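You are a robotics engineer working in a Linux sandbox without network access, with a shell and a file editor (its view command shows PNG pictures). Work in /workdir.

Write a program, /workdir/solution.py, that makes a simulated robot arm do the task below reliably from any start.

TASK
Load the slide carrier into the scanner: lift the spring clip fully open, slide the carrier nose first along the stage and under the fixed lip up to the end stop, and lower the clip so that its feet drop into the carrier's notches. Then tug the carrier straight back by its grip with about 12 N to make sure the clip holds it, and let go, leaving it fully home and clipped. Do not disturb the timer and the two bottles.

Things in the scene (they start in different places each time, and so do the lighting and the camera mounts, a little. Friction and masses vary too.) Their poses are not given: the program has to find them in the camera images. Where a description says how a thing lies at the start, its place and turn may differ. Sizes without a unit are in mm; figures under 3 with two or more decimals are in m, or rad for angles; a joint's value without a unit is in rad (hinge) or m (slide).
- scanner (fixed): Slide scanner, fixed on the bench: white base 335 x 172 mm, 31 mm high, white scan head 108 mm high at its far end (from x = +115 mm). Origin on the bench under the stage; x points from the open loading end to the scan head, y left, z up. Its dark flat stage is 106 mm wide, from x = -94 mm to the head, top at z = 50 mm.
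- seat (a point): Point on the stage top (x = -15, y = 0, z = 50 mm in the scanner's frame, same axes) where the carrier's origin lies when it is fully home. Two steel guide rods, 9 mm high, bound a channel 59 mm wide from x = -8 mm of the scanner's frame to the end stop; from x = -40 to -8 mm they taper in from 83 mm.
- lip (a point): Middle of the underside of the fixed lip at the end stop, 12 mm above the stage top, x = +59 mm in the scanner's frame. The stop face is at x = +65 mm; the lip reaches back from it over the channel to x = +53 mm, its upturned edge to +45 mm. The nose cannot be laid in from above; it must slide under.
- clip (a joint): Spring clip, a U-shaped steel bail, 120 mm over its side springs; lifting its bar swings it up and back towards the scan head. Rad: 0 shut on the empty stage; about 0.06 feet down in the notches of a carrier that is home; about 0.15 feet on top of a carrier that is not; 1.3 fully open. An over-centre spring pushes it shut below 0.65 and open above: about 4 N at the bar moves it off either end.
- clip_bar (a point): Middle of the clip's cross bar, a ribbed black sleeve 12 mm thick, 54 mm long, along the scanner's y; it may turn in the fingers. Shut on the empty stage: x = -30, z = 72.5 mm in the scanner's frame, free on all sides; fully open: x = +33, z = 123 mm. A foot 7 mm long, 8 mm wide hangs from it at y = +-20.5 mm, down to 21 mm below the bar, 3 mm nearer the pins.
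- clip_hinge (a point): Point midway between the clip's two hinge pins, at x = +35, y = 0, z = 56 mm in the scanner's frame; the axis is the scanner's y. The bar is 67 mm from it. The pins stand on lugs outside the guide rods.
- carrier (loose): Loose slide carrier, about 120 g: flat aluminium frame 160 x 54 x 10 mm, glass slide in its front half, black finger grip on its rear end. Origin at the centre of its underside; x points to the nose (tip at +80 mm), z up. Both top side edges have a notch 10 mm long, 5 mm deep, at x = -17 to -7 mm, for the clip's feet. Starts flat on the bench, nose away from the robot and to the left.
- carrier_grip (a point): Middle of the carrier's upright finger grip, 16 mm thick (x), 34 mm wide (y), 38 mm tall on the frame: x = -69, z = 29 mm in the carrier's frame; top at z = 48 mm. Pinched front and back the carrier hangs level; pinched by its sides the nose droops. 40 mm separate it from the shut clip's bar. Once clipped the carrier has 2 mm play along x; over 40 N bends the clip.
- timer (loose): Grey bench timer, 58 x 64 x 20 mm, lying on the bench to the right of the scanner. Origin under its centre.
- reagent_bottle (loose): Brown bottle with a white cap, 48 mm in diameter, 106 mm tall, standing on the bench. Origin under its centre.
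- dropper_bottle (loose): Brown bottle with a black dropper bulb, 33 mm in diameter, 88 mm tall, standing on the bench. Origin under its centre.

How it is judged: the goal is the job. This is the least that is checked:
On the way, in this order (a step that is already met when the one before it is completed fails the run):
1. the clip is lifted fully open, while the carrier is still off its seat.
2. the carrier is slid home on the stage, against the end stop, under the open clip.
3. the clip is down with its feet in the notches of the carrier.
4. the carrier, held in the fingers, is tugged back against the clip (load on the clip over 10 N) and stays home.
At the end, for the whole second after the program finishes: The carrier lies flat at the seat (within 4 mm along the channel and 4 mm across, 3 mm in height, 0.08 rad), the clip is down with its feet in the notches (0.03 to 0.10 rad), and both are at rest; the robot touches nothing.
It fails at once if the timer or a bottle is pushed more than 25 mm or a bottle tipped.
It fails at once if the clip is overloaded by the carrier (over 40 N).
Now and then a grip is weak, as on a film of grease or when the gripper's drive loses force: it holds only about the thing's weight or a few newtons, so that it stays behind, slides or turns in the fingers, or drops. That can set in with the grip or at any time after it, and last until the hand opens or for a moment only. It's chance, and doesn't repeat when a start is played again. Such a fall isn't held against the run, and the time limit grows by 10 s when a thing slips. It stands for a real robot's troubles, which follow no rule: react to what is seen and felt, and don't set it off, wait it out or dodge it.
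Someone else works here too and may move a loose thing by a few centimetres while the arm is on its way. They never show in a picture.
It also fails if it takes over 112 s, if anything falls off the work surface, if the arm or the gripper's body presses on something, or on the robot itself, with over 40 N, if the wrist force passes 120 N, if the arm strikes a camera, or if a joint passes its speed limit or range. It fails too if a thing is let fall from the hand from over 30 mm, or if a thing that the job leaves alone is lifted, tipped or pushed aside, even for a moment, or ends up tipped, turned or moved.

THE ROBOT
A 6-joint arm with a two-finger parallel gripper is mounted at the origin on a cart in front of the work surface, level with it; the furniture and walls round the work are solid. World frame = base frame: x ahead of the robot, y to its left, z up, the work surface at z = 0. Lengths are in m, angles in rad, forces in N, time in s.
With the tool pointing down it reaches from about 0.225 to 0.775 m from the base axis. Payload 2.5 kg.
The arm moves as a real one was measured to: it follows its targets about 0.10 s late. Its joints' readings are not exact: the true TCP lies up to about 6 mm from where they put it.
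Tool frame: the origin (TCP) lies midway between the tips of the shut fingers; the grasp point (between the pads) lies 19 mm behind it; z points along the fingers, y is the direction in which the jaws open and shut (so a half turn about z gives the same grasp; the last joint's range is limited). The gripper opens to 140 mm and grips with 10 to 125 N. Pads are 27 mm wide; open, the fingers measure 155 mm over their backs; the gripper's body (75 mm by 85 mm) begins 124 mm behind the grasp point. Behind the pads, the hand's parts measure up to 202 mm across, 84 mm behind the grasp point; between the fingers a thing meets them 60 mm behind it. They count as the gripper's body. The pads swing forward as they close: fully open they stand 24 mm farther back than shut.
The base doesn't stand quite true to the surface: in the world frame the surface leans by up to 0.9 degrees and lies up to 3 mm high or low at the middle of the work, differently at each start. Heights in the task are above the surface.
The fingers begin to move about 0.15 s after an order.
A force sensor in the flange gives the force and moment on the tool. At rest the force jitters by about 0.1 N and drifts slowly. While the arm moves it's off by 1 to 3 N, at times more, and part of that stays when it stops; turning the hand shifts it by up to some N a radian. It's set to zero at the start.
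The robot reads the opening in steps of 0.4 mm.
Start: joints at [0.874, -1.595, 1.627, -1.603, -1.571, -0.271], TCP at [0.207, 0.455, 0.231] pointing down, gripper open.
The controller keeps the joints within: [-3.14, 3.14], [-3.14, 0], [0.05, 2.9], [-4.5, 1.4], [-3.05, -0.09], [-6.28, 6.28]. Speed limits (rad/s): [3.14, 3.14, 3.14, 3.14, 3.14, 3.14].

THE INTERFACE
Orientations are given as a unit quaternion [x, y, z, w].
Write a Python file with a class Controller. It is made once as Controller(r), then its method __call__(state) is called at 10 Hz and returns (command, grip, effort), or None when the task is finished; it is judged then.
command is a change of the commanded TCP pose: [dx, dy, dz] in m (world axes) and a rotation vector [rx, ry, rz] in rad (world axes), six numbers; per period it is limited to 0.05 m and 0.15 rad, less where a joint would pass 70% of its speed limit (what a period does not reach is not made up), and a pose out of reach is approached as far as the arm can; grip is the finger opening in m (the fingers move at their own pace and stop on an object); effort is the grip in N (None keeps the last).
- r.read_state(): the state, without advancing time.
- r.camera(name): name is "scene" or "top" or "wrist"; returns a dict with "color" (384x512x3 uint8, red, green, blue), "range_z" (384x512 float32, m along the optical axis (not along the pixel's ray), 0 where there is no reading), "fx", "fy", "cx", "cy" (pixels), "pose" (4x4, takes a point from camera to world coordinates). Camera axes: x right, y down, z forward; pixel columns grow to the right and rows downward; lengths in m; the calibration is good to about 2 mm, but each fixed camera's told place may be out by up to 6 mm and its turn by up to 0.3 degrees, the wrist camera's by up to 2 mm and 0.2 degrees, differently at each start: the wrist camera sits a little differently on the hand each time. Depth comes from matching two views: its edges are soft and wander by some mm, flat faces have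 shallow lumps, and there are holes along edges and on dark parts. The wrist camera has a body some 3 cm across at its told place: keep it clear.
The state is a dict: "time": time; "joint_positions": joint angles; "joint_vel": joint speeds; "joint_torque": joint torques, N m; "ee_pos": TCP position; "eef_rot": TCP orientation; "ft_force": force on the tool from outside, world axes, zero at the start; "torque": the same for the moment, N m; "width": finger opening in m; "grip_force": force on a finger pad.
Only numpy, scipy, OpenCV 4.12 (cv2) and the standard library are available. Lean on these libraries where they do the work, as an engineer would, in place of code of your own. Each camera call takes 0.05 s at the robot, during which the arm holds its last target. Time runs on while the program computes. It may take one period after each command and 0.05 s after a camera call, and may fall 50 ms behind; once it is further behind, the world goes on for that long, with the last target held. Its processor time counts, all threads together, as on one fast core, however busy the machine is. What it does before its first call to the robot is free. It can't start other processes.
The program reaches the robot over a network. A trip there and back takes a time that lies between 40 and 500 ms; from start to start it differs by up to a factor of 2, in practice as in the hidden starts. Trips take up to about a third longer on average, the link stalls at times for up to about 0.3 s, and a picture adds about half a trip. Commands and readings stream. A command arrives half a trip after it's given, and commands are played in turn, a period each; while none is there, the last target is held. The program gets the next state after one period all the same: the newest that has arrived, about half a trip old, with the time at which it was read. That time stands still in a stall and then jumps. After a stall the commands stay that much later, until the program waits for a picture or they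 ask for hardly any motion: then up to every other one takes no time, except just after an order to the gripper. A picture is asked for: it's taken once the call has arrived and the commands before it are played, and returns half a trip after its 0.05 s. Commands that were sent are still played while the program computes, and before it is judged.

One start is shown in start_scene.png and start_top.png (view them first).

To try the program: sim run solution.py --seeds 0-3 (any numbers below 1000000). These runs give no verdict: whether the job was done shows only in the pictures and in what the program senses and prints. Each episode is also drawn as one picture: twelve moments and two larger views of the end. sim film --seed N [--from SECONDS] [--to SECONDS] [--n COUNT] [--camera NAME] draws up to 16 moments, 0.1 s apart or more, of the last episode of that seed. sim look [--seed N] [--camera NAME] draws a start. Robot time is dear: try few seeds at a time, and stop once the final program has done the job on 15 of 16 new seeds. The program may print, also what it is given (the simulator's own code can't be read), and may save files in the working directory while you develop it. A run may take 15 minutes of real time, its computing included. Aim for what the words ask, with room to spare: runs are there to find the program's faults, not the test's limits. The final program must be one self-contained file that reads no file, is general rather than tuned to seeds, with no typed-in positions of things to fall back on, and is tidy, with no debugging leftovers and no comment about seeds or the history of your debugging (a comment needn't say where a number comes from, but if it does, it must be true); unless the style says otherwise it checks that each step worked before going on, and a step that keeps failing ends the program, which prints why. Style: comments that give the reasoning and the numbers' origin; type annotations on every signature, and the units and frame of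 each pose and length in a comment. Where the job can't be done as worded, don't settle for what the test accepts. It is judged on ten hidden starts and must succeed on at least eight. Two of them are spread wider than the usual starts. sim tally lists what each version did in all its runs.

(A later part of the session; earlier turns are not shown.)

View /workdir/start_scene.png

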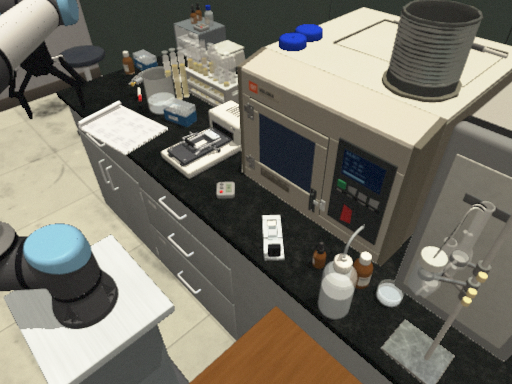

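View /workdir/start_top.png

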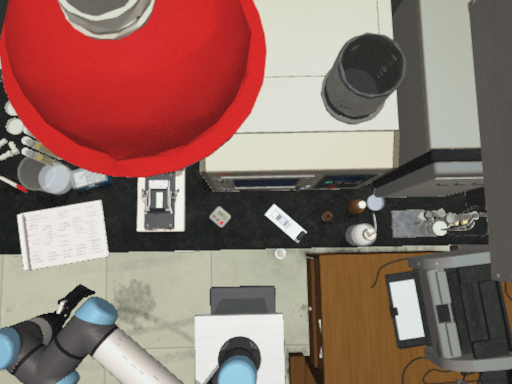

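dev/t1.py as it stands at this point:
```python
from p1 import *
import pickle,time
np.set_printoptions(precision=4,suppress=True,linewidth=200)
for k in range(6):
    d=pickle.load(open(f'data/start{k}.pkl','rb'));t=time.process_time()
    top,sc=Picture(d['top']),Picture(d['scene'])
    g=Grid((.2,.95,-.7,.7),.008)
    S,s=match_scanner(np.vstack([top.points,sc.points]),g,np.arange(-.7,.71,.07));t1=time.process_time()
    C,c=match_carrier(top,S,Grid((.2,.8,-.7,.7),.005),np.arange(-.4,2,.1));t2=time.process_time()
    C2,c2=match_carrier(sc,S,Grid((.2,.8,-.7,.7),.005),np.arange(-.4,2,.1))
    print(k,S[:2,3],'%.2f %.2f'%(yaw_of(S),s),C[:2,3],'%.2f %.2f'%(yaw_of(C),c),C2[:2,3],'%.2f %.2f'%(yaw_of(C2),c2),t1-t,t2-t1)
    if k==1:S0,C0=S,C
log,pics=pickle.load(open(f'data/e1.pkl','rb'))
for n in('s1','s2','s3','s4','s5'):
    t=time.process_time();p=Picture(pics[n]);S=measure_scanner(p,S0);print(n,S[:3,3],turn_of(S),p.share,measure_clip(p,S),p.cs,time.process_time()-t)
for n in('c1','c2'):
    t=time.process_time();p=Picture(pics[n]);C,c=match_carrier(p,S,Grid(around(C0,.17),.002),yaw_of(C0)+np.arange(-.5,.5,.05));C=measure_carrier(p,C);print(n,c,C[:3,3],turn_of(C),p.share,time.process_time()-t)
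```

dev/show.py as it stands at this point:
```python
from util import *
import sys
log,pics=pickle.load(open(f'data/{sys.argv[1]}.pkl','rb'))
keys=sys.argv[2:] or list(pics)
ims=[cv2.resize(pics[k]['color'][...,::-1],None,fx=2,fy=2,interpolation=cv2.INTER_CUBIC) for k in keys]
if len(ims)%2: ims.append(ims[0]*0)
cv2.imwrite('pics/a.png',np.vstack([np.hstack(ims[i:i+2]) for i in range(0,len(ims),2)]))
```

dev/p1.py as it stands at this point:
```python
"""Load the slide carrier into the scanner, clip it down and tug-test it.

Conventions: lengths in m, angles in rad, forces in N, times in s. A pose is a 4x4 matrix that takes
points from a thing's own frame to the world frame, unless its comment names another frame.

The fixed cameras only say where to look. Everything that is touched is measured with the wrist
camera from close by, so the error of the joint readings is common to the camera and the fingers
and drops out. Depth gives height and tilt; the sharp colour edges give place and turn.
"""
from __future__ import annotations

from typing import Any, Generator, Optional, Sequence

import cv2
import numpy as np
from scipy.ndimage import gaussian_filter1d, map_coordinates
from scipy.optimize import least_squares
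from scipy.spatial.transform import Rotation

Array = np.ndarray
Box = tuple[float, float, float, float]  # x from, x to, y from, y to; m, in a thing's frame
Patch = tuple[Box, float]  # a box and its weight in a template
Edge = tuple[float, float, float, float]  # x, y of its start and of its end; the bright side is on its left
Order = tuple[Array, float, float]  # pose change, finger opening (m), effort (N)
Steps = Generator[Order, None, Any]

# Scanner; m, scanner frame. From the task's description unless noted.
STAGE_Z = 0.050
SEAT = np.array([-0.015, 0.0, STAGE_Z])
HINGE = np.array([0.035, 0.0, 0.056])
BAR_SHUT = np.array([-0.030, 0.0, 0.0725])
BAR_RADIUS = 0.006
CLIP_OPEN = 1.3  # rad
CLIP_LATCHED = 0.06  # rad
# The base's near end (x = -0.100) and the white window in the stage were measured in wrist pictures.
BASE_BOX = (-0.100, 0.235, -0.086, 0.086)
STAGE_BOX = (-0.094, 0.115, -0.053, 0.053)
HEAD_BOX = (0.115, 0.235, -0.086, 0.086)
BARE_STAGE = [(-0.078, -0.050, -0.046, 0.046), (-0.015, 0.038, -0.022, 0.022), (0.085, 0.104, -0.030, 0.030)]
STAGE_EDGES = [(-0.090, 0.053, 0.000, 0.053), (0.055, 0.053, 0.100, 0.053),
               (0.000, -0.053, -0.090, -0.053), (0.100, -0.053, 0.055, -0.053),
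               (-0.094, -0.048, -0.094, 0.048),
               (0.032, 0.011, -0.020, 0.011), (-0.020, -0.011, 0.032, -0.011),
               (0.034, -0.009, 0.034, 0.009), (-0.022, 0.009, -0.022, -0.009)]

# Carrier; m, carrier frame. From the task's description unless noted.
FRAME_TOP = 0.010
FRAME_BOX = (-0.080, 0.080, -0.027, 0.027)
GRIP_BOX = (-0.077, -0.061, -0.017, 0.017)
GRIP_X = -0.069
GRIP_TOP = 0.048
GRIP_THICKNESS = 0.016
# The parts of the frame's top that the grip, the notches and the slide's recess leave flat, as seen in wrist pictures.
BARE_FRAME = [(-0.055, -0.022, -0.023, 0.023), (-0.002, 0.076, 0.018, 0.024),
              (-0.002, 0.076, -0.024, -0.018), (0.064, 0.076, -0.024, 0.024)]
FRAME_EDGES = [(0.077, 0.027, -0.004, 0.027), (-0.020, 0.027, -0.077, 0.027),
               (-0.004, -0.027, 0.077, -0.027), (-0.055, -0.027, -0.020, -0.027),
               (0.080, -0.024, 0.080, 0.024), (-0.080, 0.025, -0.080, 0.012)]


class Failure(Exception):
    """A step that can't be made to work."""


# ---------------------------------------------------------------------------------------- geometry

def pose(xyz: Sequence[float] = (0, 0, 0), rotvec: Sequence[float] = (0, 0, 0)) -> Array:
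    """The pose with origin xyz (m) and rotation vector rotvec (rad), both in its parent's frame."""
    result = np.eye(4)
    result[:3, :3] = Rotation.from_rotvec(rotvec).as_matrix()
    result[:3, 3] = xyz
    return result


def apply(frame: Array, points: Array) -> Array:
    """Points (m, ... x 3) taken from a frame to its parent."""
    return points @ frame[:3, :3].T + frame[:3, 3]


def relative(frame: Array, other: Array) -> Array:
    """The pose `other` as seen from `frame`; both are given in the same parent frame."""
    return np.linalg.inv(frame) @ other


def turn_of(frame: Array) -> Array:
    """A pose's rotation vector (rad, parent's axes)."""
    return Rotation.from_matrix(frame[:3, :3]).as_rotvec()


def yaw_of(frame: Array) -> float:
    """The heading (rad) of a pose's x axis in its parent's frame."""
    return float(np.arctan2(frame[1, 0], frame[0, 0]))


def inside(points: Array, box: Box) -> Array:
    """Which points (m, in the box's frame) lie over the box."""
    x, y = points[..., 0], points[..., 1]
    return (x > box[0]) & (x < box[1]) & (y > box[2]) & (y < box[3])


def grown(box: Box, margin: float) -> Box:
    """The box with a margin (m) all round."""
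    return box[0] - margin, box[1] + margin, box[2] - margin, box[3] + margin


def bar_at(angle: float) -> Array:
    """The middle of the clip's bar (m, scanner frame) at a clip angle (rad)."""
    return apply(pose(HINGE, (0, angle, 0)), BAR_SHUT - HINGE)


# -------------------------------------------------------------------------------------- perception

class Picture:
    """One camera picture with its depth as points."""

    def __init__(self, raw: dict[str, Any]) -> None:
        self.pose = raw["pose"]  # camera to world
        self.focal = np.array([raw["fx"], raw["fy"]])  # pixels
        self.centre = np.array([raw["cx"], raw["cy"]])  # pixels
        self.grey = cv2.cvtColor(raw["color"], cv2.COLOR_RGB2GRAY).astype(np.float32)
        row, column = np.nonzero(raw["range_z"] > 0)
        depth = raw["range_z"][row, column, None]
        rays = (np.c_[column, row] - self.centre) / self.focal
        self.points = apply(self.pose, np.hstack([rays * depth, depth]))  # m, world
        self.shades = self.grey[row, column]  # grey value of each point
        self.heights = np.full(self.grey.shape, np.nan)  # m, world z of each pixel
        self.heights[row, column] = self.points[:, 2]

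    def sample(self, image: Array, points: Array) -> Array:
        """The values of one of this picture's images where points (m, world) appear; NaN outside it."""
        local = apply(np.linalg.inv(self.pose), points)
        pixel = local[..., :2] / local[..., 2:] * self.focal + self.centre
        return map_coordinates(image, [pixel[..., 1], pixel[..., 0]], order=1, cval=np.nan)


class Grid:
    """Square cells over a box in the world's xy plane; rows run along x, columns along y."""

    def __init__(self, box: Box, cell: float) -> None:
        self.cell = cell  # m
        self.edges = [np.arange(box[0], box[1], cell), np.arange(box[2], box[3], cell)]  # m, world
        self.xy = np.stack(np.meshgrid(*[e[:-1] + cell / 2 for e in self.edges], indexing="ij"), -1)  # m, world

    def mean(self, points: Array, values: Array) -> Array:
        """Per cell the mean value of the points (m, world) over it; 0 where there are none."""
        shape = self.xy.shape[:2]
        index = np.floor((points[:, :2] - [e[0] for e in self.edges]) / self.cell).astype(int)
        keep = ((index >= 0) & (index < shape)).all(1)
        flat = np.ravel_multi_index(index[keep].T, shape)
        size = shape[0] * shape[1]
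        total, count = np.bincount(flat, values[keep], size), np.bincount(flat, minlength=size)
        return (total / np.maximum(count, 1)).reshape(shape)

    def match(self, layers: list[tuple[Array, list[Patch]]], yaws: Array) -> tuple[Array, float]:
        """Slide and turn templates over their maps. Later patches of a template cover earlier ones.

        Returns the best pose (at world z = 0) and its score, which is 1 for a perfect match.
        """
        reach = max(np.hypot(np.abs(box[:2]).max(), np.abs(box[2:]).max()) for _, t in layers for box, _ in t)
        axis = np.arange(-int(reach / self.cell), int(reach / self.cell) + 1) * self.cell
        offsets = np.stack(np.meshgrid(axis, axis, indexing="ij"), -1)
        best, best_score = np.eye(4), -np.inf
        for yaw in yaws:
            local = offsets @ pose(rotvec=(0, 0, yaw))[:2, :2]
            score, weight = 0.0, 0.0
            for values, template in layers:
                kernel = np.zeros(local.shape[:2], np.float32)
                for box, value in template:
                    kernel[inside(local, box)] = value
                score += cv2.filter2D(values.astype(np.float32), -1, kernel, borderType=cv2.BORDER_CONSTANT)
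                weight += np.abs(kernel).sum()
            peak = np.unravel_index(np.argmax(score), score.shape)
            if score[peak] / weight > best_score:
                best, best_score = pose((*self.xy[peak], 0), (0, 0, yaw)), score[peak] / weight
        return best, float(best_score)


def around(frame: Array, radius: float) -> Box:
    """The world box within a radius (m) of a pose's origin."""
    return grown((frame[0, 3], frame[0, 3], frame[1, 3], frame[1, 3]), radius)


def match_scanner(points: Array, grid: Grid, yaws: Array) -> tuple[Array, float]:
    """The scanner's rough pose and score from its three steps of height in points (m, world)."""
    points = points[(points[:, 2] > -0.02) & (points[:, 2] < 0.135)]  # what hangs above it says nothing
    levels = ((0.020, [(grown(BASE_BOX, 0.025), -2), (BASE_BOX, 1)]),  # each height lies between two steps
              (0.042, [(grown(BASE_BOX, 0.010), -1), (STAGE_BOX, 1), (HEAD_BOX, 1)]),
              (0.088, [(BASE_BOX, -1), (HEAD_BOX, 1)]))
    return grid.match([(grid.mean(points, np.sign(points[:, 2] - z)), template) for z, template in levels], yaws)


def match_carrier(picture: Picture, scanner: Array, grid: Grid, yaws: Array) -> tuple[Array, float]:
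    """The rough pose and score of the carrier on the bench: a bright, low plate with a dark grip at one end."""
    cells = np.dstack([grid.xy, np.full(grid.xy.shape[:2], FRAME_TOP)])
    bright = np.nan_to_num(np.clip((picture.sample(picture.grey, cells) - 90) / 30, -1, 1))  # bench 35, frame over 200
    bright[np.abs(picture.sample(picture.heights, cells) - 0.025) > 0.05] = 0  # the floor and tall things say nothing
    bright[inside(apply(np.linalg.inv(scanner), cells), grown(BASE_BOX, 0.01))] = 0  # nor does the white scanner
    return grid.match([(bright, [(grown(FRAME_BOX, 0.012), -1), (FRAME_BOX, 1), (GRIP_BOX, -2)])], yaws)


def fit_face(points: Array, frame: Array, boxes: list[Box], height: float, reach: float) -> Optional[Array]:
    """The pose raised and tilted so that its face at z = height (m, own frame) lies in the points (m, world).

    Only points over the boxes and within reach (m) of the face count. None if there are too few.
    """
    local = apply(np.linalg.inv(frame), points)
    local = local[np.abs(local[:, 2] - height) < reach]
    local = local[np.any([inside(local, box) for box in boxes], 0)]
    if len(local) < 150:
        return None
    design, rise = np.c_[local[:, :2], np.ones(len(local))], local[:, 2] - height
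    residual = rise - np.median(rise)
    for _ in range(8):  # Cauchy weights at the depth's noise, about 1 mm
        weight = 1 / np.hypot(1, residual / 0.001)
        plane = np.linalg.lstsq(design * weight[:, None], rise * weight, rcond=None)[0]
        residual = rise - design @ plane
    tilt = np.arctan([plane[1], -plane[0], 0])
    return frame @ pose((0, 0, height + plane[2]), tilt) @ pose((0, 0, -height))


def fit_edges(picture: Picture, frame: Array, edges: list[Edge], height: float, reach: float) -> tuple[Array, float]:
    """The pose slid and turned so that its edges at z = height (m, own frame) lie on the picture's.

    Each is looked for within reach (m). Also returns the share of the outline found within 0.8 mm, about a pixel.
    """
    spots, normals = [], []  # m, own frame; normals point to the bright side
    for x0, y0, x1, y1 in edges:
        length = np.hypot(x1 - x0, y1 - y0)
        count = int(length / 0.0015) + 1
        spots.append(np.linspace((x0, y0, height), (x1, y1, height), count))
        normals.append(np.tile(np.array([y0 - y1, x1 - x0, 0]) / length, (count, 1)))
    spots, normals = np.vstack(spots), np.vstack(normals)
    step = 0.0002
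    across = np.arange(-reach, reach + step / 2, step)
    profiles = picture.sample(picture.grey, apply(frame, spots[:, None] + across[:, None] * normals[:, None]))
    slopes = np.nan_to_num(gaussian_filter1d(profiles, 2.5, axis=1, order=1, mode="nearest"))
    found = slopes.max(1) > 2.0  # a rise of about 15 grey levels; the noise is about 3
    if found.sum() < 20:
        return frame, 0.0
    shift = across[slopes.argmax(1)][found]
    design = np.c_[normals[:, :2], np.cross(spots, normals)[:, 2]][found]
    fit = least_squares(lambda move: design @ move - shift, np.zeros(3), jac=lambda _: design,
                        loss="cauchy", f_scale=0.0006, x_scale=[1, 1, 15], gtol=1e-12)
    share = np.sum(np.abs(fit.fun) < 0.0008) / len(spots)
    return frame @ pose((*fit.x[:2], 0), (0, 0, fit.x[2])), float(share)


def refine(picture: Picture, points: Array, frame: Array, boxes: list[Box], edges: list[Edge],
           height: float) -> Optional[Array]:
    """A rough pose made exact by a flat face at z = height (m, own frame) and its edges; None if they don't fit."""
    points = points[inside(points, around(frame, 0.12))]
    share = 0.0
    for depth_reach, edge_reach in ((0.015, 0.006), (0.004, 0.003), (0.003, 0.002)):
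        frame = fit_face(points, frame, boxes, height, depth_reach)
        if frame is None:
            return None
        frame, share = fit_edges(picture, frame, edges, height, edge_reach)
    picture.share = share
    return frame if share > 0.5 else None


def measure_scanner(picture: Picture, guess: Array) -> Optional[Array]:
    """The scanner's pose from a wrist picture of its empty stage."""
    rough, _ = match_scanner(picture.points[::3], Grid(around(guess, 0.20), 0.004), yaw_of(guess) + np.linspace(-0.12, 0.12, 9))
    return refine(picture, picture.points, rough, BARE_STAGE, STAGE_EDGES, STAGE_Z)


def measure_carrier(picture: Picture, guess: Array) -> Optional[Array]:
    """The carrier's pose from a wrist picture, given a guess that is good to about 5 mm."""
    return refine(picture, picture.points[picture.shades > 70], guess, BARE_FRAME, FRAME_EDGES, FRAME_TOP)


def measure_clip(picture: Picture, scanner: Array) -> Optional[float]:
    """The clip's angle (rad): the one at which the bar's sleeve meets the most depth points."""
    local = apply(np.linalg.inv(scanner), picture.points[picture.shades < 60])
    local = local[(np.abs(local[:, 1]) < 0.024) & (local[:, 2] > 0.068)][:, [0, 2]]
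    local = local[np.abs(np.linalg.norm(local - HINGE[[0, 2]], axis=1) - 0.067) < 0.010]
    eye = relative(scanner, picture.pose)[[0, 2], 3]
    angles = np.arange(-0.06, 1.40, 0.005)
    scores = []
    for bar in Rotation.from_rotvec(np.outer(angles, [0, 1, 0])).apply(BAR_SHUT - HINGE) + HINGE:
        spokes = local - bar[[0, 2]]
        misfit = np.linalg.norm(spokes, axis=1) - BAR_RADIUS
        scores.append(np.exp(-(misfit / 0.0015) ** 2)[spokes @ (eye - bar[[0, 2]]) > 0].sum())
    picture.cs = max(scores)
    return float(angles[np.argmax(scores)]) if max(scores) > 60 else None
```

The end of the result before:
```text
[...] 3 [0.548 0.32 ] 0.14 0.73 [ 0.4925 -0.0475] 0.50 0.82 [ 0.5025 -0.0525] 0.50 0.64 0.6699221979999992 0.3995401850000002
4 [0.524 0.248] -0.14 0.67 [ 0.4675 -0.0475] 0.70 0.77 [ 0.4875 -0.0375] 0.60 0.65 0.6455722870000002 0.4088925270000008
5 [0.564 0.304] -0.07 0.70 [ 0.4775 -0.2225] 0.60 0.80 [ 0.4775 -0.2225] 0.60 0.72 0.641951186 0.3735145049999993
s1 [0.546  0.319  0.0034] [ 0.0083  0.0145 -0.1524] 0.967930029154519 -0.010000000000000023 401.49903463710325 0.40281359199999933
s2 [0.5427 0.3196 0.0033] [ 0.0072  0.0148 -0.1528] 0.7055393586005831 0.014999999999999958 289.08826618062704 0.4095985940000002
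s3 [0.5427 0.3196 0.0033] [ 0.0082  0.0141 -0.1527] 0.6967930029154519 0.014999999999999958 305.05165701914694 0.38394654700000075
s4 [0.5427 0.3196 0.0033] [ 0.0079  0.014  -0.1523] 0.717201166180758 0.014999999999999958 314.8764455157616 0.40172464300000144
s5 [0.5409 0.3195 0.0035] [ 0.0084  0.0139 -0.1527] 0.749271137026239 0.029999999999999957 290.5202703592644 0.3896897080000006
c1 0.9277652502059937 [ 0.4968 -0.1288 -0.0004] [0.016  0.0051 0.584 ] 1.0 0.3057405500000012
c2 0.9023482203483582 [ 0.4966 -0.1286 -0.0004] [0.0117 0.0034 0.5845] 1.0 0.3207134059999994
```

```bash
cd /workdir; cat > dev/t3.py <<'E'
from p1 import *
import pickle,time
np.set_printoptions(precision=4,suppress=True,linewidth=200)
log,pics=pickle.load(open(f'data/e1.pkl','rb'))
guess=pose((.548,.32,0),(0,0,-.14))
for n in('s1','s2','s5'):
    picture=Picture(pics[n])
    f,s=match_scanner(picture.points[::3], Grid(around(guess, 0.20), 0.004), yaw_of(guess) + np.linspace(-0.12, 0.12, 9));print(f[:3,3],yaw_of(f),s)
    for a,b in ((0.015, 0.006), (0.004, 0.003), (0.003, 0.002)):
        f=fit_face(picture.points,f,BARE_STAGE,.05,a);f,s=fit_edges(picture,f,STAGE_EDGES,.05,b);print('  ',f[:3,3],yaw_of(f),s)
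E
python3 dev/t3.py
```

```text
[0.538 0.318 0.   ] -0.14 0.764788806438446
   [0.5419 0.3198 0.0036] -0.15257928122628944 0.717201166180758
   [0.5445 0.3193 0.0035] -0.1523276454684582 0.7755102040816326
   [0.546  0.319  0.0034] -0.15234605412803962 0.967930029154519
[0.538 0.318 0.   ] -0.14 0.7089438438415527
   [0.5425 0.3197 0.0033] -0.1528686299976282 0.6618075801749271
   [0.5429 0.3195 0.0033] -0.15285574329279353 0.6938775510204082
   [0.5427 0.3196 0.0033] -0.15273592331305835 0.7055393586005831
[0.538 0.318 0.   ] -0.14 0.7507337927818298
   [0.5409 0.3196 0.0035] -0.1526187689830508 0.7230320699708455
   [0.541  0.3195 0.0035] -0.1526423018017105 0.7463556851311953
   [0.5409 0.3195 0.0035] -0.1526133911344116 0.749271137026239
```

```bash
cd /workdir; python3 - <<'E'
s=open('dev/p1.py').read()
s=s.replace("(x = -0.100)","(x = -0.105)").replace("BASE_BOX = (-0.100, 0.235,","BASE_BOX = (-0.105, 0.230,").replace("HEAD_BOX = (0.115, 0.235","HEAD_BOX = (0.115, 0.230")
s=s.replace("((0.015, 0.006), (0.004, 0.003), (0.003, 0.002))","((0.015, 0.010), (0.004, 0.005), (0.003, 0.002))")
s=s.replace('loss="cauchy", f_scale=0.0006','loss="cauchy", f_scale=reach / 4')
open('dev/p1.py','w').write(s)
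E
sed -i 's/((0.015, 0.006), (0.004, 0.003)/((0.015, 0.010), (0.004, 0.005)/' dev/t3.py; python3 dev/t3.py; OMP_NUM_THREADS=1 OPENBLAS_NUM_THREADS=1 python3 dev/t1.py
```

```text
[0.542 0.318 0.   ] -0.14 0.7787061929702759
   [0.5462 0.3191 0.0035] -0.15231753613710933 0.9329446064139941
   [0.5462 0.319  0.0034] -0.152215999271851 0.9475218658892128
   [0.5463 0.319  0.0034] -0.1523723627449457 0.9329446064139941
[0.542 0.318 0.   ] -0.14 0.7223746180534363
   [0.5472 0.319  0.0032] -0.15534620976409041 0.8483965014577259
   [0.5472 0.3189 0.0032] -0.153445713935236 0.9358600583090378
   [0.5472 0.3189 0.0032] -0.15277158491034742 0.956268221574344
[0.542 0.318 0.   ] -0.14 0.763652503490448
   [0.5461 0.3188 0.0034] -0.15242893049220826 0.9795918367346939
   [0.5461 0.3188 0.0034] -0.15240546781312894 1.0
   [0.5461 0.3187 0.0034] -0.1523308453001223 0.9941690962099126
0 [0.588 0.312] 0.07 0.66 [ 0.4875 -0.1625] 0.80 0.76 [ 0.4825 -0.1625] 0.80 0.69 0.68419385 0.38430587299999996
1 [0.548 0.32 ] -0.14 0.71 [ 0.5025 -0.1375] 0.60 0.77 [ 0.5075 -0.1275] 0.60 0.63 0.7150313309999998 0.5734313800000002
2 [0.532 0.32 ] -0.21 0.68 [ 0.5025 -0.0275] 0.60 0.80 [ 0.5025 -0.0175] 0.60 0.67 0.976470714 0.5642403290000004
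3 [0.556 0.32 ] 0.14 0.73 [ 0.4925 -0.0475] 0.50 0.82 [ 0.5025 -0.0525] 0.50 0.64 0.924921769 0.5864770239999997
4 [0.524 0.248] -0.14 0.68 [ 0.4675 -0.0475] 0.70 0.77 [ 0.4875 -0.0375] 0.60 0.65 0.675237213 0.3988746179999989
5 [0.564 0.304] -0.07 0.71 [ 0.4775 -0.2225] 0.60 0.80 [ 0.4775 -0.2225] 0.60 0.72 0.6562175860000004 0.4174033889999986
s1 [0.5463 0.319  0.0034] [ 0.0079  0.0146 -0.1524] 0.9329446064139941 -0.010000000000000023 397.39141495687875 0.6331546540000001
s2 [0.5472 0.3189 0.0032] [ 0.0072  0.0149 -0.1528] 0.956268221574344 -0.005000000000000025 556.9053583370815 0.5645593410000007
s3 [0.5472 0.3189 0.0032] [ 0.0085  0.0142 -0.1526] 0.9416909620991254 -0.005000000000000025 604.7376363002867 0.6270718570000007
s4 [0.5472 0.319  0.0032] [ 0.0088  0.014  -0.1525] 0.9620991253644315 -0.010000000000000023 590.6768222536989 0.6601700770000001
s5 [0.5461 0.3187 0.0034] [ 0.0083  0.0146 -0.1524] 0.9941690962099126 -0.005000000000000025 619.4468656193294 0.6238934169999997
c1 0.9277652502059937 [ 0.4968 -0.1288 -0.0004] [0.0161 0.0052 0.5839] 1.0 0.46671987100000045
c2 0.9023482203483582 [ 0.4966 -0.1286 -0.0004] [0.0117 0.0034 0.5845] 1.0 0.47767332799999984
```

```bash
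cd /workdir; cat > dev/e2_.py <<'E'
import pickle
DOWN=np.array([[0,1,0,0],[1,0,0,0],[0,0,-1,0],[0,0,0,1.]])
def hand(F,p): return F@pose(p)@DOWN
class Controller:
    def __init__(s,r):
        s.r=r; s.st=r.read_state(); s.T=s.now(); s.g=.14; s.e=20; s.gen=s.run(); s.log=[]; s.pics={}; s.tag=''
    def now(s): return pose(s.st['ee_pos'],Rotation.from_quat(s.st['eef_rot']).as_rotvec())
    def __call__(s,st):
        s.st=st; s.log.append((dict(st),s.T.copy(),s.tag))
        try: return next(s.gen)
        except StopIteration:
            pickle.dump((s.log,s.pics),open(f'data/e2.pkl','wb')); return None
    def to(s,T):
        c=np.r_[T[:3,3]-s.T[:3,3],turn_of(T@np.linalg.inv(s.T))]; s.T=T
        return c,s.g,s.e
    def hold(s,n):
        for _ in range(n): yield s.to(s.T)
    def move(s,T,v=.25):
        T0=s.T;d=relative(T0,T);w=turn_of(d)
        n=int(max(np.linalg.norm(d[:3,3])/v,np.linalg.norm(w)/.7)*15)+3
        for i in range(1,n+1):
            t=i/n;t=t*t*(3-2*t)
            yield s.to(T0@pose(t*d[:3,3],t*w))
    def snap(s,k,n='wrist'):
        yield from s.hold(3)
        s.pics[k]=s.r.camera(n); s.st=s.r.read_state(); s.pics[k]['st']=s.st
        return Picture(s.pics[k])
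    def shift(s,F,d): return pose(F[:3,:3]@np.array(d))@s.T
    def run(s):
        np.set_printoptions(precision=4,suppress=True,linewidth=200)
        top,sc=Picture(s.r.camera('top')),Picture(s.r.camera('scene'))
        S,_=match_scanner(np.vstack([top.points,sc.points]),Grid((.2,.95,-.7,.7),.008),np.arange(-.7,.71,.07))
        C,_=match_carrier(top,S,Grid((.2,.8,-.7,.7),.005),np.arange(-.4,2,.1))
        s.g=.032
        yield from s.move(hand(S,(-.03,-.055,.14)))
        p=yield from s.snap('view'); S=measure_scanner(p,S); s.pics['S']=S; print('S',S[:3,3],turn_of(S),p.share,measure_clip(p,S))
        yield from s.move(hand(S,bar_at(0)+(0,0,.02)))
        s.tag='bar';yield from s.move(hand(S,bar_at(0)-(0,0,.011)),.06)
        p=yield from s.snap('atbar');
        s.g=0;yield from s.hold(10)
        s.tag='arc'
        for a in np.linspace(0,1.28,40): yield s.to(hand(S,bar_at(a)-(0,0,.011)))
        p=yield from s.snap('arcend');
        s.tag='rel';s.g=.032;yield from s.hold(7);s.tag=''
        yield from s.move(s.shift(S,(0,0,.04)))
        yield from s.move(hand(S,(-.03,-.055,.16)))
        p=yield from s.snap('open');print('clip',measure_clip(p,S),p.cs)
        s.g=.045
        yield from s.move(hand(C,(GRIP_X,-.02,.14)))
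        p=yield from s.snap('c1');C,_=match_carrier(p,S,Grid(around(C,.17),.002),yaw_of(C)+np.arange(-.5,.5,.05));C=measure_carrier(p,C);print('C',C[:3,3],turn_of(C),p.share)
        yield from s.move(hand(C,(GRIP_X,0,.065)))
        p=yield from s.snap('c2');C,_=match_carrier(p,S,Grid(around(C,.17),.002),yaw_of(C)+np.arange(-.5,.5,.05));C=measure_carrier(p,C);print('C',C[:3,3],turn_of(C),p.share)
        s.tag='pick';yield from s.move(hand(C,(GRIP_X,0,.016)),.08);yield from s.hold(2)
        s.g=0;s.e=40;yield from s.hold(8)
        H=relative(s.T,C)
        yield from s.move(s.shift(C,(0,0,.075)));s.tag=''
        p=yield from s.snap('lift');C=measure_carrier(p,s.T@H);d=relative(s.T@H,C);print('inhand',d[:3,3],turn_of(d),p.share)
        yield from s.move(s.shift(np.eye(4),(-.01,.25,0)))
        yield from s.move(S@pose((-.07,0,.07))@np.linalg.inv(H))
        p=yield from s.snap('over');C=measure_carrier(p,s.T@H);d=relative(s.T@H,C);print('inhand',d[:3,3],turn_of(d),p.share)
        H=relative(s.T,C)
        yield from s.move(S@pose((-.07,0,.053))@np.linalg.inv(H),.05)
        p=yield from s.snap('low');C=measure_carrier(p,s.T@H);d=relative(s.T@H,C);print('inhand',d[:3,3],turn_of(d),p.share)
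        s.tag='down';f0=s.st['ft_force']
        for i in range(30):
            yield s.to(s.shift(S,(0,0,-.0002)))
            if (s.st['ft_force']-f0)[2]>6:break
        yield from s.hold(6)
        s.tag='up'
        for i in range(30):
            yield s.to(s.shift(S,(0,0,.0001)))
            if (s.st['ft_force']-f0)[2]<3:break
        s.tag='slide';yield from s.move(s.shift(S,(.051,0,0)),.03);yield from s.hold(5)
        s.tag='stop';f0=s.st['ft_force']
        for i in range(40):
            yield s.to(s.shift(S,(.0002,0,0)))
            if (s.st['ft_force']-f0)@S[:3,0]<-8:break
        p=yield from s.snap('home');print('home',relative(S,s.T@H)[:3,3])
        yield from s.move(s.shift(S,(-.0005,0,0)));G=s.T
        s.g=.04;yield from s.hold(7);s.tag=''
        yield from s.move(s.shift(S,(0,0,.09)));s.g=.032;s.e=20
        p=yield from s.snap('seated');print('clip',measure_clip(p,S),p.cs)
        yield from s.move(hand(S,bar_at(1.3)+(0,0,.03)))
        s.tag='bar2';yield from s.move(hand(S,bar_at(1.3)-(0,0,.011)),.06);yield from s.hold(2)
        s.g=0;yield from s.hold(8)
        s.tag='arc2'
        for a in np.linspace(1.3,.08,40): yield s.to(hand(S,bar_at(a)-(0,0,.011)))
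        yield from s.hold(3);s.g=.032;yield from s.hold(7);s.tag=''
        yield from s.move(s.shift(S,(0,0,.05)))
        yield from s.move(pose((0,0,.05))@G)
        p=yield from s.snap('shut');print('clip',measure_clip(p,S),p.cs)
        s.tag='regrip';yield from s.move(G,.08);yield from s.hold(4);f0=s.st['ft_force'];s.g=0;s.e=30;yield from s.hold(10)
        s.tag='tug'
        for i in range(60):
            yield s.to(s.shift(S,(-.0001,0,0)))
            if (s.st['ft_force']-f0)@S[:3,0]>12:break
        yield from s.hold(8)
        yield from s.move(G,.005);yield from s.hold(4)
        s.g=.032;yield from s.hold(7);s.tag=''
        yield from s.move(s.shift(S,(0,0,.05)))
        yield from s.move(hand(S,(-.03,-.055,.14)))
        p=yield from s.snap('end');print('clip',measure_clip(p,S),p.cs)
E
cat dev/p1.py dev/e2_.py > dev/e2.py; sim run dev/e2.py --seeds 0
cat > dev/lg.py <<'E'
import pickle,sys,numpy as np
np.set_printoptions(precision=1,suppress=True,linewidth=200,floatmode='fixed')
log,pics=pickle.load(open(f'data/{sys.argv[1]}.pkl','rb'));S=pics['S'];R=S[:3,:3]
for st,T,tag in log:
    if tag and (len(sys.argv)<3 or any(tag.startswith(a) for a in sys.argv[2:])):
        print('%6.2f %-6s'%(st['time'],tag),'cmd %7.2f %6.2f %6.2f'%tuple((T[:3,3]-S[:3,3])@R*1000),'at %7.2f %6.2f %6.2f'%tuple((st['ee_pos']-S[:3,3])@R*1000),'F',st['ft_force']@R,'w %.1f %.0f'%(st['width']*1000,st['grip_force']))
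E
python3 dev/lg.py e2 bar arc rel pick
```

```bash
cd /workdir; python3 dev/lg.py e2 down up slide stop regrip tug; python3 dev/show.py e2 atbar arcend open c2 lift over home seated shut end
```

View /workdir/pics/a.png

```text
seed 0: ran (66.59 s, 0.99 s of it while the program computed)
  peaks (forces smoothed over 0.04 s; joint_speed as a share of its limit): {'wrist_N': 54.48, 'joint_speed': 0.34}
  printed:
    S [0.5463 0.3195 0.0028] [ 0.0086  0.0148 -0.1523] 0.9387755102040817 -0.005000000000000025
    clip 1.2899999999999994 665.912534387071
    C [ 0.4968 -0.1293 -0.0003] [0.0154 0.0039 0.5839] 1.0
    C [ 0.4971 -0.1286 -0.0004] [0.0146 0.0042 0.58  ] 0.8738317757009346
    inhand [ 0.0005  0.0003 -0.0004] [ 0.0021  0.0025 -0.0117] 0.6822429906542056
    inhand [ 0.0007 -0.0004 -0.0005] [ 0.0005  0.0026 -0.0134] 0.7102803738317757
    inhand [-0.0001 -0.      0.    ] [ 0.0006 -0.0003 -0.0001] 0.7336448598130841
    home [-0.0134  0.      0.0483]
    clip 1.3249999999999993 524.9878337217381
    clip 0.03499999999999995 518.307917968257
    clip 0.04999999999999995 549.9668286565844
seed 0 drawn, picture: /workdir/pics/film_8_0.png
1 run
  4.94 bar    cmd  -30.00  -0.00  91.63 at  -29.99  -9.30 100.17 F [-2.2 -0.2  0.5] w 32.1 0
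  5.04 bar    cmd  -30.00  -0.00  89.28 at  -30.10  -3.00  94.91 F [-2.4 -0.6 -0.2] w 32.1 0
  5.16 bar    cmd  -30.00  -0.00  85.80 at  -30.10  -0.30  92.24 F [-3.0 -0.7 -0.3] w 32.1 0
  5.23 bar    cmd  -30.00  -0.00  81.59 at  -30.01  -0.02  91.27 F [-2.4 -0.7  0.7] w 32.1 0
  5.34 bar    cmd  -30.00  -0.00  77.00 at  -29.96   0.04  88.75 F [-2.5 -0.2  0.4] w 32.1 0
  5.45 bar    cmd  -30.00   0.00  72.41 at  -29.96   0.03  84.93 F [-2.6 -0.4  0.6] w 32.1 0
  5.55 bar    cmd  -30.00   0.00  68.20 at  -30.01  -0.01  80.61 F [-2.5  0.0  1.0] w 32.1 0
  5.66 bar    cmd  -30.00   0.00  64.72 at  -29.99   0.02  75.72 F [-2.2 -0.1  0.4] w 32.1 0
  5.75 bar    cmd  -30.00   0.00  62.37 at  -30.00  -0.00  71.63 F [-2.2 -0.3  0.6] w 32.1 0
  5.86 bar    cmd  -30.00   0.00  61.50 at  -30.01   0.00  67.31 F [-2.3 -0.1  0.3] w 32.1 0
  5.96 bar    cmd  -30.00   0.00  61.50 at  -30.03  -0.02  64.15 F [-2.3 -0.2  0.3] w 32.1 0
  6.05 bar    cmd  -30.00   0.00  61.50 at  -30.05  -0.02  62.36 F [-2.6 -0.1  0.3] w 32.1 0
  6.15 bar    cmd  -30.00   0.00  61.50 at  -30.04  -0.02  61.58 F [-2.3  0.0 -0.0] w 32.1 0
  6.59 bar    cmd  -30.00   0.00  61.50 at  -30.01   0.01  61.50 F [-2.4  0.2  0.0] w 32.1 0
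  6.71 bar    cmd  -30.00   0.00  61.50 at  -29.99  -0.00  61.50 F [-2.6  0.0 -0.0] w 32.1 0
  6.81 bar    cmd  -30.00   0.00  61.50 at  -29.99   0.00  61.51 F [-2.3 -0.1  0.1] w 32.1 0
  6.89 bar    cmd  -30.00   0.00  61.50 at  -30.00   0.01  61.50 F [-2.3 -0.1  0.4] w 20.0 0
  7.00 bar    cmd  -30.00   0.00  61.50 at  -29.98  -0.00  61.61 F [-3.2 -0.2  1.6] w 10.6 23
  7.08 bar    cmd  -30.00   0.00  61.50 at  -29.99   0.01  61.61 F [-2.9 -0.4  1.4] w 10.6 23
  7.21 bar    cmd  -30.00   0.00  61.50 at  -29.98   0.01  61.62 F [-3.2 -0.5  1.6] w 10.6 23
  7.28 bar    cmd  -30.00   0.00  61.50 at  -30.00   0.01  61.59 F [-3.0 -0.4  1.4] w 10.6 23
  7.40 bar    cmd  -30.00   0.00  61.50 at  -29.99   0.02  61.61 F [-3.1 -0.5  1.6] w 10.6 23
  7.49 bar    cmd  -30.00   0.00  61.50 at  -29.99   0.01  61.59 F [-3.1 -0.4  1.5] w 10.6 23
  7.60 arc    cmd  -30.00   0.00  61.50 at  -29.98  -0.01  61.59 F [-3.1 -0.5  1.6] w 10.6 23
  7.69 arc    cmd  -29.42  -0.00  63.62 at  -29.99   0.02  61.60 F [-2.8 -0.2  1.5] w 10.6 23
  7.80 arc    cmd  -28.78   0.00  65.73 at  -29.98   0.00  61.60 F [-2.9 -0.3  1.5] w 10.6 23
  7.91 arc    cmd  -28.06  -0.00  67.81 at  -29.89  -0.10  62.18 F [-1.3  1.1 -5.1] w 10.6 23
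  8.00 arc    cmd  -27.28   0.00  69.87 at  -29.56  -0.10  63.69 F [-1.6  1.0 -7.4] w 10.6 22
  8.10 arc    cmd  -26.43   0.00  71.90 at  -29.07  -0.12  65.55 F [-1.3  1.6 -8.2] w 10.6 22
  8.19 arc    cmd  -25.52   0.00  73.90 at  -28.48  -0.13  67.38 F [-2.4  1.2 -7.9] w 10.6 22
  8.29 arc    cmd  -24.53   0.00  75.87 at  -27.79  -0.13  69.42 F [-3.3  0.7 -7.9] w 10.6 22
  8.40 arc    cmd  -23.49   0.00  77.81 at  -26.98  -0.13  71.58 F [-4.9  0.3 -6.9] w 10.6 22
  8.48 arc    cmd  -22.38   0.00  79.71 at  -26.31  -0.14  73.23 F [-5.6  0.0 -6.5] w 10.6 22
  8.61 arc    cmd  -21.21  -0.00  81.57 at  -25.23  -0.14  75.67 F [-7.3 -0.7 -6.0] w 10.6 22
  8.69 arc    cmd  -19.98  -0.00  83.40 at  -24.46  -0.12  77.28 F [-8.7 -0.7 -4.7] w 10.6 22
  8.81 arc    cmd  -18.69  -0.00  85.18 at  -23.32  -0.13  79.49 F [-10.2  -1.0  -3.6] w 10.6 22
  8.87 arc    cmd  -17.34  -0.00  86.92 at  -22.72  -0.13  80.58 F [-11.6  -1.3  -2.8] w 10.6 22
  9.00 arc    cmd  -15.94  -0.00  88.62 at  -21.26  -0.13  83.05 F [-13.9  -2.5  -0.2] w 10.6 22
  9.10 arc    cmd  -14.48   0.00  90.26 at  -20.12  -0.12  84.87 F [-15.9  -2.8   1.0] w 10.6 22
  9.20 arc    cmd  -12.97   0.00  91.86 at  -18.92  -0.12  86.66 F [-17.4  -3.7   3.3] w 10.6 23
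  9.27 arc    cmd  -11.41   0.00  93.41 at  -18.09  -0.11  87.83 F [-18.7  -3.8   5.3] w 10.6 23
  9.39 arc    cmd   -9.79  -0.00  94.91 at  -16.44  -0.11  90.01 F [-21.9  -4.8   7.9] w 10.6 23
  9.45 arc    cmd   -8.13   0.00  96.35 at  -15.64  -0.10  91.03 F [-22.9  -5.4   9.5] w 10.6 23
  9.59 arc    cmd   -6.42   0.00  97.74 at  -13.61  -0.10  93.43 F [-25.8  -6.7  14.0] w 10.6 23
  9.70 arc    cmd   -4.67   0.00  99.07 at  -12.15  -0.08  95.05 F [-27.9  -7.8  16.7] w 10.2 23
  9.80 arc    cmd   -2.87   0.00 100.34 at  -10.63  -0.08  96.63 F [-30.0  -8.5  20.4] w 10.2 24
  9.88 arc    cmd   -1.04  -0.00 101.56 at   -9.25  -0.07  97.98 F [-31.8  -9.7  23.4] w 10.2 24
 10.00 arc    cmd    0.84  -0.00 102.71 at   -7.23  -0.07  99.87 F [-34.0 -10.6  27.9] w 10.2 24
 10.10 arc    cmd    2.75  -0.00 103.80 at   -5.41  -0.06 101.44 F [-35.3 -11.5  32.6] w 10.2 25
 10.21 arc    cmd    4.70  -0.00 104.82 at   -3.33  -0.06 103.14 F [-37.3 -12.8  36.7] w 10.2 25
 10.30 arc    cmd    6.68  -0.00 105.79 at   -1.51  -0.06 104.54 F [-37.7 -14.3  40.6] w 10.2 25
 10.40 arc    cmd    8.69  -0.00 106.68 at    1.01  -0.02 105.96 F [-32.6 -12.0  39.5] w 10.2 25
 10.48 arc    cmd   10.72   0.00 107.51 at    3.11  -0.01 107.01 F [-28.5 -12.0  38.3] w 10.6 25
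 10.60 arc    cmd   12.79   0.00 108.28 at    6.02  -0.06 108.32 F [-24.2 -11.6  37.0] w 10.6 25
 10.71 arc    cmd   14.88   0.00 108.97 at    8.62  -0.11 109.35 F [-21.1 -11.2  35.1] w 10.6 25
 10.78 arc    cmd   16.99   0.00 109.60 at   10.20  -0.14 109.90 F [-19.6 -10.9  33.7] w 10.6 25
 10.90 arc    cmd   19.12  -0.00 110.15 at   13.13  -0.20 110.83 F [-15.7 -10.0  30.9] w 10.6 25
 11.00 arc    cmd   21.26  -0.00 110.64 at   15.41  -0.24 111.43 F [-13.3  -9.5  28.1] w 10.6 25
 11.10 arc    cmd   23.42  -0.00 111.05 at   17.70  -0.30 111.97 F [-11.7  -9.7  26.2] w 10.6 25
 11.21 arc    cmd   25.60  -0.00 111.40 at   20.15  -0.36 112.43 F [-10.1  -8.3  23.6] w 10.6 24
 11.30 arc    cmd   27.78  -0.00 111.67 at   22.19  -0.39 112.75 F [-8.8 -8.6 22.2] w 10.6 24
 11.39 arc    cmd   29.97   0.00 111.87 at   24.23  -0.44 112.98 F [-7.3 -8.0 20.2] w 10.6 24
 11.47 arc    cmd   32.17  -0.00 112.00 at   26.07  -0.47 113.15 F [-6.2 -7.7 17.6] w 10.6 24
 11.60 arc    cmd   32.17  -0.00 112.00 at   28.81  -0.53 113.29 F [-5.4 -7.3 16.2] w 10.6 24
 11.70 arc    cmd   32.17  -0.00 112.00 at   31.01  -0.57 113.33 F [-4.4 -7.4 14.3] w 10.6 24
 11.78 arc    cmd   32.17  -0.00 112.00 at   32.51  -0.60 113.30 F [-3.0 -7.0 13.4] w 10.6 24
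 12.20 rel    cmd   32.17  -0.00 112.00 at   32.99  -0.59 113.29 F [-3.3 -6.7 13.2] w 10.6 24
 12.32 rel    cmd   32.17  -0.00 112.00 at   32.98  -0.58 113.30 F [-3.3 -6.8 13.0] w 10.6 24
 12.42 rel    cmd   32.17  -0.00 112.00 at   32.99  -0.59 113.31 F [-3.5 -6.8 12.9] w 10.6 24
 12.52 rel    cmd   32.17  -0.00 112.00 at   32.29  -0.09 112.31 F [-2.3  0.2 -0.4] w 28.7 0
 12.62 rel    cmd   32.17  -0.00 112.00 at   32.18  -0.02 112.03 F [-2.2 -0.1  0.2] w 32.1 0
 12.71 rel    cmd   32.17  -0.00 112.00 at   32.17   0.02 112.02 F [-2.2 -0.0  0.1] w 32.1 0
 12.80 rel    cmd   32.17  -0.00 112.00 at   32.16   0.00 112.01 F [-2.3  0.1  0.2] w 32.1 0
 20.09 pick   cmd  -32.26 -497.66  64.16 at  -32.28 -497.68  65.12 F [-7.2 -3.4  0.6] w 45.0 0
 20.18 pick   cmd  -32.25 -497.60  61.48 at  -32.28 -497.69  65.12 F [-7.1 -3.4  0.6] w 45.0 0
 20.30 pick   cmd  -32.23 -497.51  57.44 at  -32.23 -497.68  64.46 F [-7.3 -3.5  0.9] w 45.0 0
 20.40 pick   cmd  -32.20 -497.39  52.38 at  -32.20 -497.66  62.46 F [-7.5 -3.8  0.8] w 45.0 0
 20.48 pick   cmd  -32.17 -497.26  46.64 at  -32.18 -497.58  59.65 F [-7.4 -3.8  0.2] w 45.0 0
 20.59 pick   cmd  -32.14 -497.11  40.55 at  -32.18 -497.47  55.09 F [-6.9 -3.5  0.2] w 45.0 0
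 20.67 pick   cmd  -32.10 -496.97  34.46 at  -32.13 -497.38  51.20 F [-7.3 -3.5 -0.1] w 45.0 0
 20.77 pick   cmd  -32.07 -496.84  28.71 at  -32.11 -497.24  45.41 F [-8.1 -3.6  0.2] w 45.0 0
 20.88 pick   cmd  -32.05 -496.72  23.65 at  -32.10 -497.09  38.86 F [-7.2 -3.9  0.3] w 45.0 0
 20.99 pick   cmd  -32.03 -496.63  19.61 at  -32.09 -496.91  31.92 F [-7.5 -4.2  0.4] w 45.0 0
 21.09 pick   cmd  -32.01 -496.56  16.94 at  -32.07 -496.79  26.51 F [-6.9 -3.7  0.2] w 45.0 0
 21.17 pick   cmd  -32.01 -496.54  15.97 at  -32.05 -496.69  23.04 F [-7.3 -3.5  0.6] w 45.0 0
 21.27 pick   cmd  -32.01 -496.54  15.97 at  -32.06 -496.61  19.26 F [-7.2 -3.4  0.3] w 45.0 0
 21.38 pick   cmd  -32.01 -496.54  15.97 at  -32.07 -496.53  16.71 F [-7.6 -3.5  0.2] w 45.0 0
 21.50 pick   cmd  -32.01 -496.54  15.97 at  -32.04 -496.53  16.02 F [-7.5 -3.3  0.1] w 45.0 0
 21.58 pick   cmd  -32.01 -496.54  15.97 at  -32.01 -496.54  15.98 F [-7.5 -3.3  0.0] w 45.0 0
 21.69 pick   cmd  -32.01 -496.54  15.97 at  -32.01 -496.53  15.97 F [-7.5 -3.3  0.3] w 45.0 0
 21.78 pick   cmd  -32.01 -496.54  15.97 at  -32.00 -496.54  15.98 F [-7.3 -3.4  0.1] w 28.7 0
 21.89 pick   cmd  -32.01 -496.54  15.97 at  -31.85 -496.62  16.13 F [-7.4 -3.8  2.2] w 14.4 41
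 22.00 pick   cmd  -32.01 -496.54  15.97 at  -31.86 -496.63  16.12 F [-7.6 -3.6  2.5] w 14.4 41
 22.10 pick   cmd  -32.01 -496.54  15.97 at  -31.85 -496.63  16.14 F [-7.6 -3.6  2.5] w 14.4 41
 22.15 pick   cmd  -32.01 -496.54  15.97 at  -31.85 -496.62  16.13 F [-7.7 -3.6  2.2] w 14.4 41
 22.15 pick   cmd  -32.03 -496.56  20.12 at  -31.85 -496.62  16.13 F [-7.7 -3.6  2.2] w 14.4 41
 22.39 pick   cmd  -32.09 -496.60  30.84 at  -31.85 -496.62  16.14 F [-7.4 -3.8  2.3] w 14.4 41
 22.47 pick   cmd  -32.17 -496.65  45.49 at  -31.89 -496.59  16.17 F [-7.3 -3.7 -0.4] w 14.4 41
 22.57 pick   cmd  -32.25 -496.71  61.45 at  -32.22 -496.46  18.34 F [-7.4 -3.8 -1.9] w 14.4 40
 22.69 pick   cmd  -32.33 -496.77  76.10 at  -32.33 -496.50  28.72 F [-7.6 -3.8 -1.8] w 14.4 40
 22.78 pick   cmd  -32.39 -496.81  86.81 at  -32.26 -496.59  41.01 F [-7.6 -4.0 -2.6] w 14.4 40
 22.89 pick   cmd  -32.42 -496.82  90.97 at  -32.20 -496.72  57.70 F [-7.0 -2.6 -1.5] w 14.4 40
 44.23 bar2   cmd   33.51   0.00 152.35 at   17.51  -0.01 153.35 F [-2.0 -0.1  0.3] w 32.1 0
 44.33 bar2   cmd   33.51   0.00 150.43 at   27.15  -0.03 153.14 F [-3.1 -0.5 -0.7] w 32.1 0
 44.42 bar2   cmd   33.51   0.00 147.50 at   31.63  -0.08 153.01 F [-2.6  0.1 -0.1] w 32.1 0
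 44.52 bar2   cmd   33.51   0.00 143.79 at   33.40  -0.06 152.47 F [-2.5  0.2 -0.1] w 32.1 0
 44.62 bar2   cmd   33.51   0.00 139.52 at   33.54  -0.01 151.24 F [-2.6 -0.3  0.5] w 32.1 0
 44.72 bar2   cmd   33.51   0.00 134.91 at   33.53   0.02 148.84 F [-2.3 -0.1  0.1] w 32.1 0
 44.82 bar2   cmd   33.51   0.00 130.18 at   33.51   0.03 145.51 F [-2.5  0.0  0.5] w 32.1 0
 44.93 bar2   cmd   33.51   0.00 125.57 at   33.51   0.03 140.81 F [-2.1  0.5 -0.0] w 32.1 0
 45.02 bar2   cmd   33.51   0.00 121.30 at   33.53   0.02 136.70 F [-2.2 -0.0  0.7] w 32.1 0
 45.10 bar2   cmd   33.51   0.00 117.59 at   33.52   0.01 133.19 F [-2.7 -0.5  0.3] w 32.1 0
 45.20 bar2   cmd   33.51   0.00 114.66 at   33.51   0.00 128.53 F [-2.4 -0.5  0.5] w 32.1 0
 45.33 bar2   cmd   33.51   0.00 112.74 at   33.50  -0.00 122.64 F [-2.4  0.1  0.0] w 32.1 0
 45.43 bar2   cmd   33.51   0.00 112.05 at   33.52   0.00 118.80 F [-2.6 -0.7 -0.1] w 32.1 0
 45.52 bar2   cmd   33.51   0.00 112.05 at   33.48  -0.01 115.83 F [-2.3 -0.3  0.1] w 32.1 0
 45.56 bar2   cmd   33.51   0.00 112.05 at   33.48  -0.01 114.97 F [-2.7 -0.7  0.3] w 32.1 0
 45.72 bar2   cmd   33.51   0.00 112.05 at   33.47  -0.01 112.41 F [-2.4  0.4  0.4] w 32.1 0
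 45.80 bar2   cmd   33.51   0.00 112.05 at   33.48  -0.00 112.07 F [-2.7 -0.2  0.6] w 32.1 0
 45.92 bar2   cmd   33.51   0.00 112.05 at   33.50  -0.00 112.04 F [-2.6  0.0  0.7] w 32.1 0
 46.03 bar2   cmd   33.51   0.00 112.05 at   33.51  -0.00 112.05 F [-2.7 -0.1  0.5] w 31.0 0
 46.13 bar2   cmd   33.51   0.00 112.05 at   33.37   0.04 112.08 F [-6.9 -0.7  5.5] w 10.6 23
 46.23 bar2   cmd   33.51   0.00 112.05 at   33.31   0.04 112.16 F [-5.1 -0.6  2.6] w 10.6 23
 46.32 bar2   cmd   33.51   0.00 112.05 at   33.32   0.03 112.15 F [-4.9 -0.9  2.6] w 10.6 23
 46.43 bar2   cmd   33.51   0.00 112.05 at   33.32   0.03 112.16 F [-4.9 -0.6  2.7] w 10.6 23
 46.53 arc2   cmd   33.51   0.00 112.05 at   33.32   0.02 112.16 F [-5.1 -0.9  2.6] w 10.6 23
 46.62 arc2   cmd   31.42   0.00 111.97 at   33.31   0.03 112.15 F [-4.9 -1.0  2.5] w 10.6 23
 46.73 arc2   cmd   29.32   0.00 111.82 at   33.32   0.01 112.14 F [-4.7 -0.9  2.7] w 10.6 23
 46.84 arc2   cmd   27.24   0.00 111.61 at   33.21   0.02 112.16 F [-3.0 -0.2  1.9] w 10.6 23
 46.91 arc2   cmd   25.16  -0.00 111.34 at   32.79  -0.00 112.16 F [ 1.7  1.0 -0.7] w 10.6 22
 47.02 arc2   cmd   23.09   0.00 110.99 at   31.05   0.02 112.08 F [ 4.1  1.4 -2.5] w 10.6 22
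 47.13 arc2   cmd   21.03   0.00 110.59 at   28.87   0.04 112.02 F [ 4.8  1.6 -0.2] w 10.6 22
 47.23 arc2   cmd   18.98   0.00 110.12 at   26.86   0.08 111.91 F [4.7 1.6 0.8] w 10.6 22
 47.33 arc2   cmd   16.95   0.00 109.59 at   24.86   0.12 111.77 F [4.7 1.1 2.7] w 10.6 22
 47.43 arc2   cmd   14.94   0.00 108.99 at   22.88   0.14 111.54 F [4.5 1.2 3.5] w 10.6 23
 47.52 arc2   cmd   12.95   0.00 108.33 at   21.04   0.18 111.28 F [4.0 1.0 4.8] w 10.6 23
 47.61 arc2   cmd   10.98   0.00 107.61 at   19.39   0.21 111.00 F [3.2 0.5 6.6] w 10.6 23
 47.73 arc2   cmd    9.03   0.00 106.83 at   16.94   0.24 110.33 F [2.9 1.1 5.4] w 10.6 23
 47.83 arc2   cmd    7.11  -0.00 105.99 at   14.69   0.25 109.48 F [3.6 1.8 3.8] w 10.6 23
 47.91 arc2   cmd    5.22  -0.00 105.09 at   13.21   0.29 109.02 F [3.1 1.7 5.9] w 10.6 23
 48.03 arc2   cmd    3.35  -0.00 104.13 at   10.67   0.29 108.00 F [3.2 1.8 4.5] w 10.6 23
 48.12 arc2   cmd    1.52  -0.00 103.11 at    8.87   0.31 107.17 F [2.0 1.4 5.4] w 10.6 23
 48.23 arc2   cmd   -0.28  -0.00 102.03 at    6.80   0.33 106.28 F [1.9 1.5 3.9] w 10.6 23
 48.32 arc2   cmd   -2.05  -0.00 100.90 at    5.18   0.34 105.37 F [1.7 1.8 3.7] w 10.6 23
 48.42 arc2   cmd   -3.78  -0.00  99.71 at    3.17   0.37 104.40 F [1.3 2.2 5.0] w 10.6 23
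 48.53 arc2   cmd   -5.47   0.00  98.47 at    1.13   0.39 103.19 F [0.9 1.7 4.9] w 10.6 23
 48.62 arc2   cmd   -7.12  -0.00  97.18 at   -0.50   0.40 102.16 F [1.0 1.9 4.7] w 10.6 23
 48.73 arc2   cmd   -8.73  -0.00  95.84 at   -2.45   0.42 100.86 F [0.8 2.3 4.2] w 10.6 23
 48.82 arc2   cmd  -10.30   0.00  94.45 at   -3.90   0.44  99.82 F [0.5 2.4 4.1] w 10.6 23
 48.92 arc2   cmd  -11.83   0.00  93.01 at   -5.62   0.45  98.53 F [1.2 2.5 3.2] w 10.6 23
 49.02 arc2   cmd  -13.31  -0.00  91.52 at   -7.40   0.45  97.08 F [1.0 2.6 4.1] w 10.6 23
 49.13 arc2   cmd  -14.74  -0.00  89.98 at   -9.16   0.48  95.56 F [-0.0  2.6  4.4] w 10.6 23
 49.23 arc2   cmd  -16.12  -0.00  88.41 at  -10.60   0.48  94.24 F [-0.0  3.4  2.9] w 10.6 23
 49.33 arc2   cmd  -17.45  -0.00  86.79 at  -12.25   0.49  92.63 F [0.5 3.4 3.2] w 10.6 23
 49.43 arc2   cmd  -18.73  -0.00  85.12 at  -13.72   0.50  91.07 F [-0.3  2.7  3.1] w 10.6 23
 49.52 arc2   cmd  -19.96   0.00  83.42 at  -14.93   0.50  89.75 F [-0.7  2.7  2.8] w 10.6 23
 49.63 arc2   cmd  -21.14  -0.00  81.69 at  -16.53   0.50  87.86 F [0.1 3.0 2.4] w 10.6 23
 49.73 arc2   cmd  -22.26  -0.00  79.91 at  -17.74   0.51  86.31 F [-0.4  2.7  3.7] w 10.6 23
 49.83 arc2   cmd  -23.32   0.00  78.11 at  -19.14   0.51  84.46 F [-0.3  3.0  2.7] w 10.6 23
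 49.93 arc2   cmd  -24.33  -0.00  76.26 at  -20.35   0.52  82.73 F [-0.5  2.9  2.3] w 10.6 23
 50.03 arc2   cmd  -25.28  -0.00  74.39 at  -21.52   0.52  80.94 F [-0.4  3.4  2.1] w 10.6 23
 50.12 arc2   cmd  -26.17   0.00  72.49 at  -22.44   0.52  79.43 F [-0.4  3.4  2.0] w 10.6 23
 50.23 arc2   cmd  -27.00  -0.00  70.57 at  -23.67   0.51  77.26 F [-1.1  3.3  2.1] w 10.6 22
 50.33 arc2   cmd  -27.77  -0.00  68.62 at  -24.59   0.51  75.54 F [-1.0  3.3  1.9] w 10.6 22
 50.41 arc2   cmd  -28.47  -0.00  66.64 at  -25.37   0.51  73.96 F [-1.4  3.0  1.7] w 10.6 22
 50.52 arc2   cmd  -28.47  -0.00  66.64 at  -26.33   0.52  71.86 F [-1.5  3.1  1.4] w 10.6 22
 50.59 arc2   cmd  -28.47  -0.00  66.64 at  -26.96   0.51  70.40 F [-2.3  3.2  1.8] w 10.6 22
 50.73 arc2   cmd  -28.47  -0.00  66.64 at  -28.02   0.51  67.66 F [-1.5  3.3  1.5] w 10.6 22
 50.73 arc2   cmd  -28.47  -0.00  66.64 at  -28.02   0.51  67.66 F [-1.5  3.3  1.5] w 10.6 22
 50.92 arc2   cmd  -28.47  -0.00  66.64 at  -28.28   0.50  66.96 F [-2.0  3.2  1.4] w 10.6 22
 51.01 arc2   cmd  -28.47  -0.00  66.64 at  -28.28   0.51  66.97 F [-1.9  3.1  1.5] w 10.6 22
 51.13 arc2   cmd  -28.47  -0.00  66.64 at  -28.28   0.50  66.96 F [-3.5  3.0  0.2] w 11.3 11
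 51.22 arc2   cmd  -28.47  -0.00  66.64 at  -28.49   0.04  66.67 F [-2.2  0.0  0.4] w 30.2 0
 51.33 arc2   cmd  -28.47  -0.00  66.64 at  -28.48   0.00  66.64 F [-2.2  0.1  0.3] w 32.1 0
 51.42 arc2   cmd  -28.47  -0.00  66.64 at  -28.47  -0.01  66.65 F [-2.5  0.1  0.4] w 32.1 0
```

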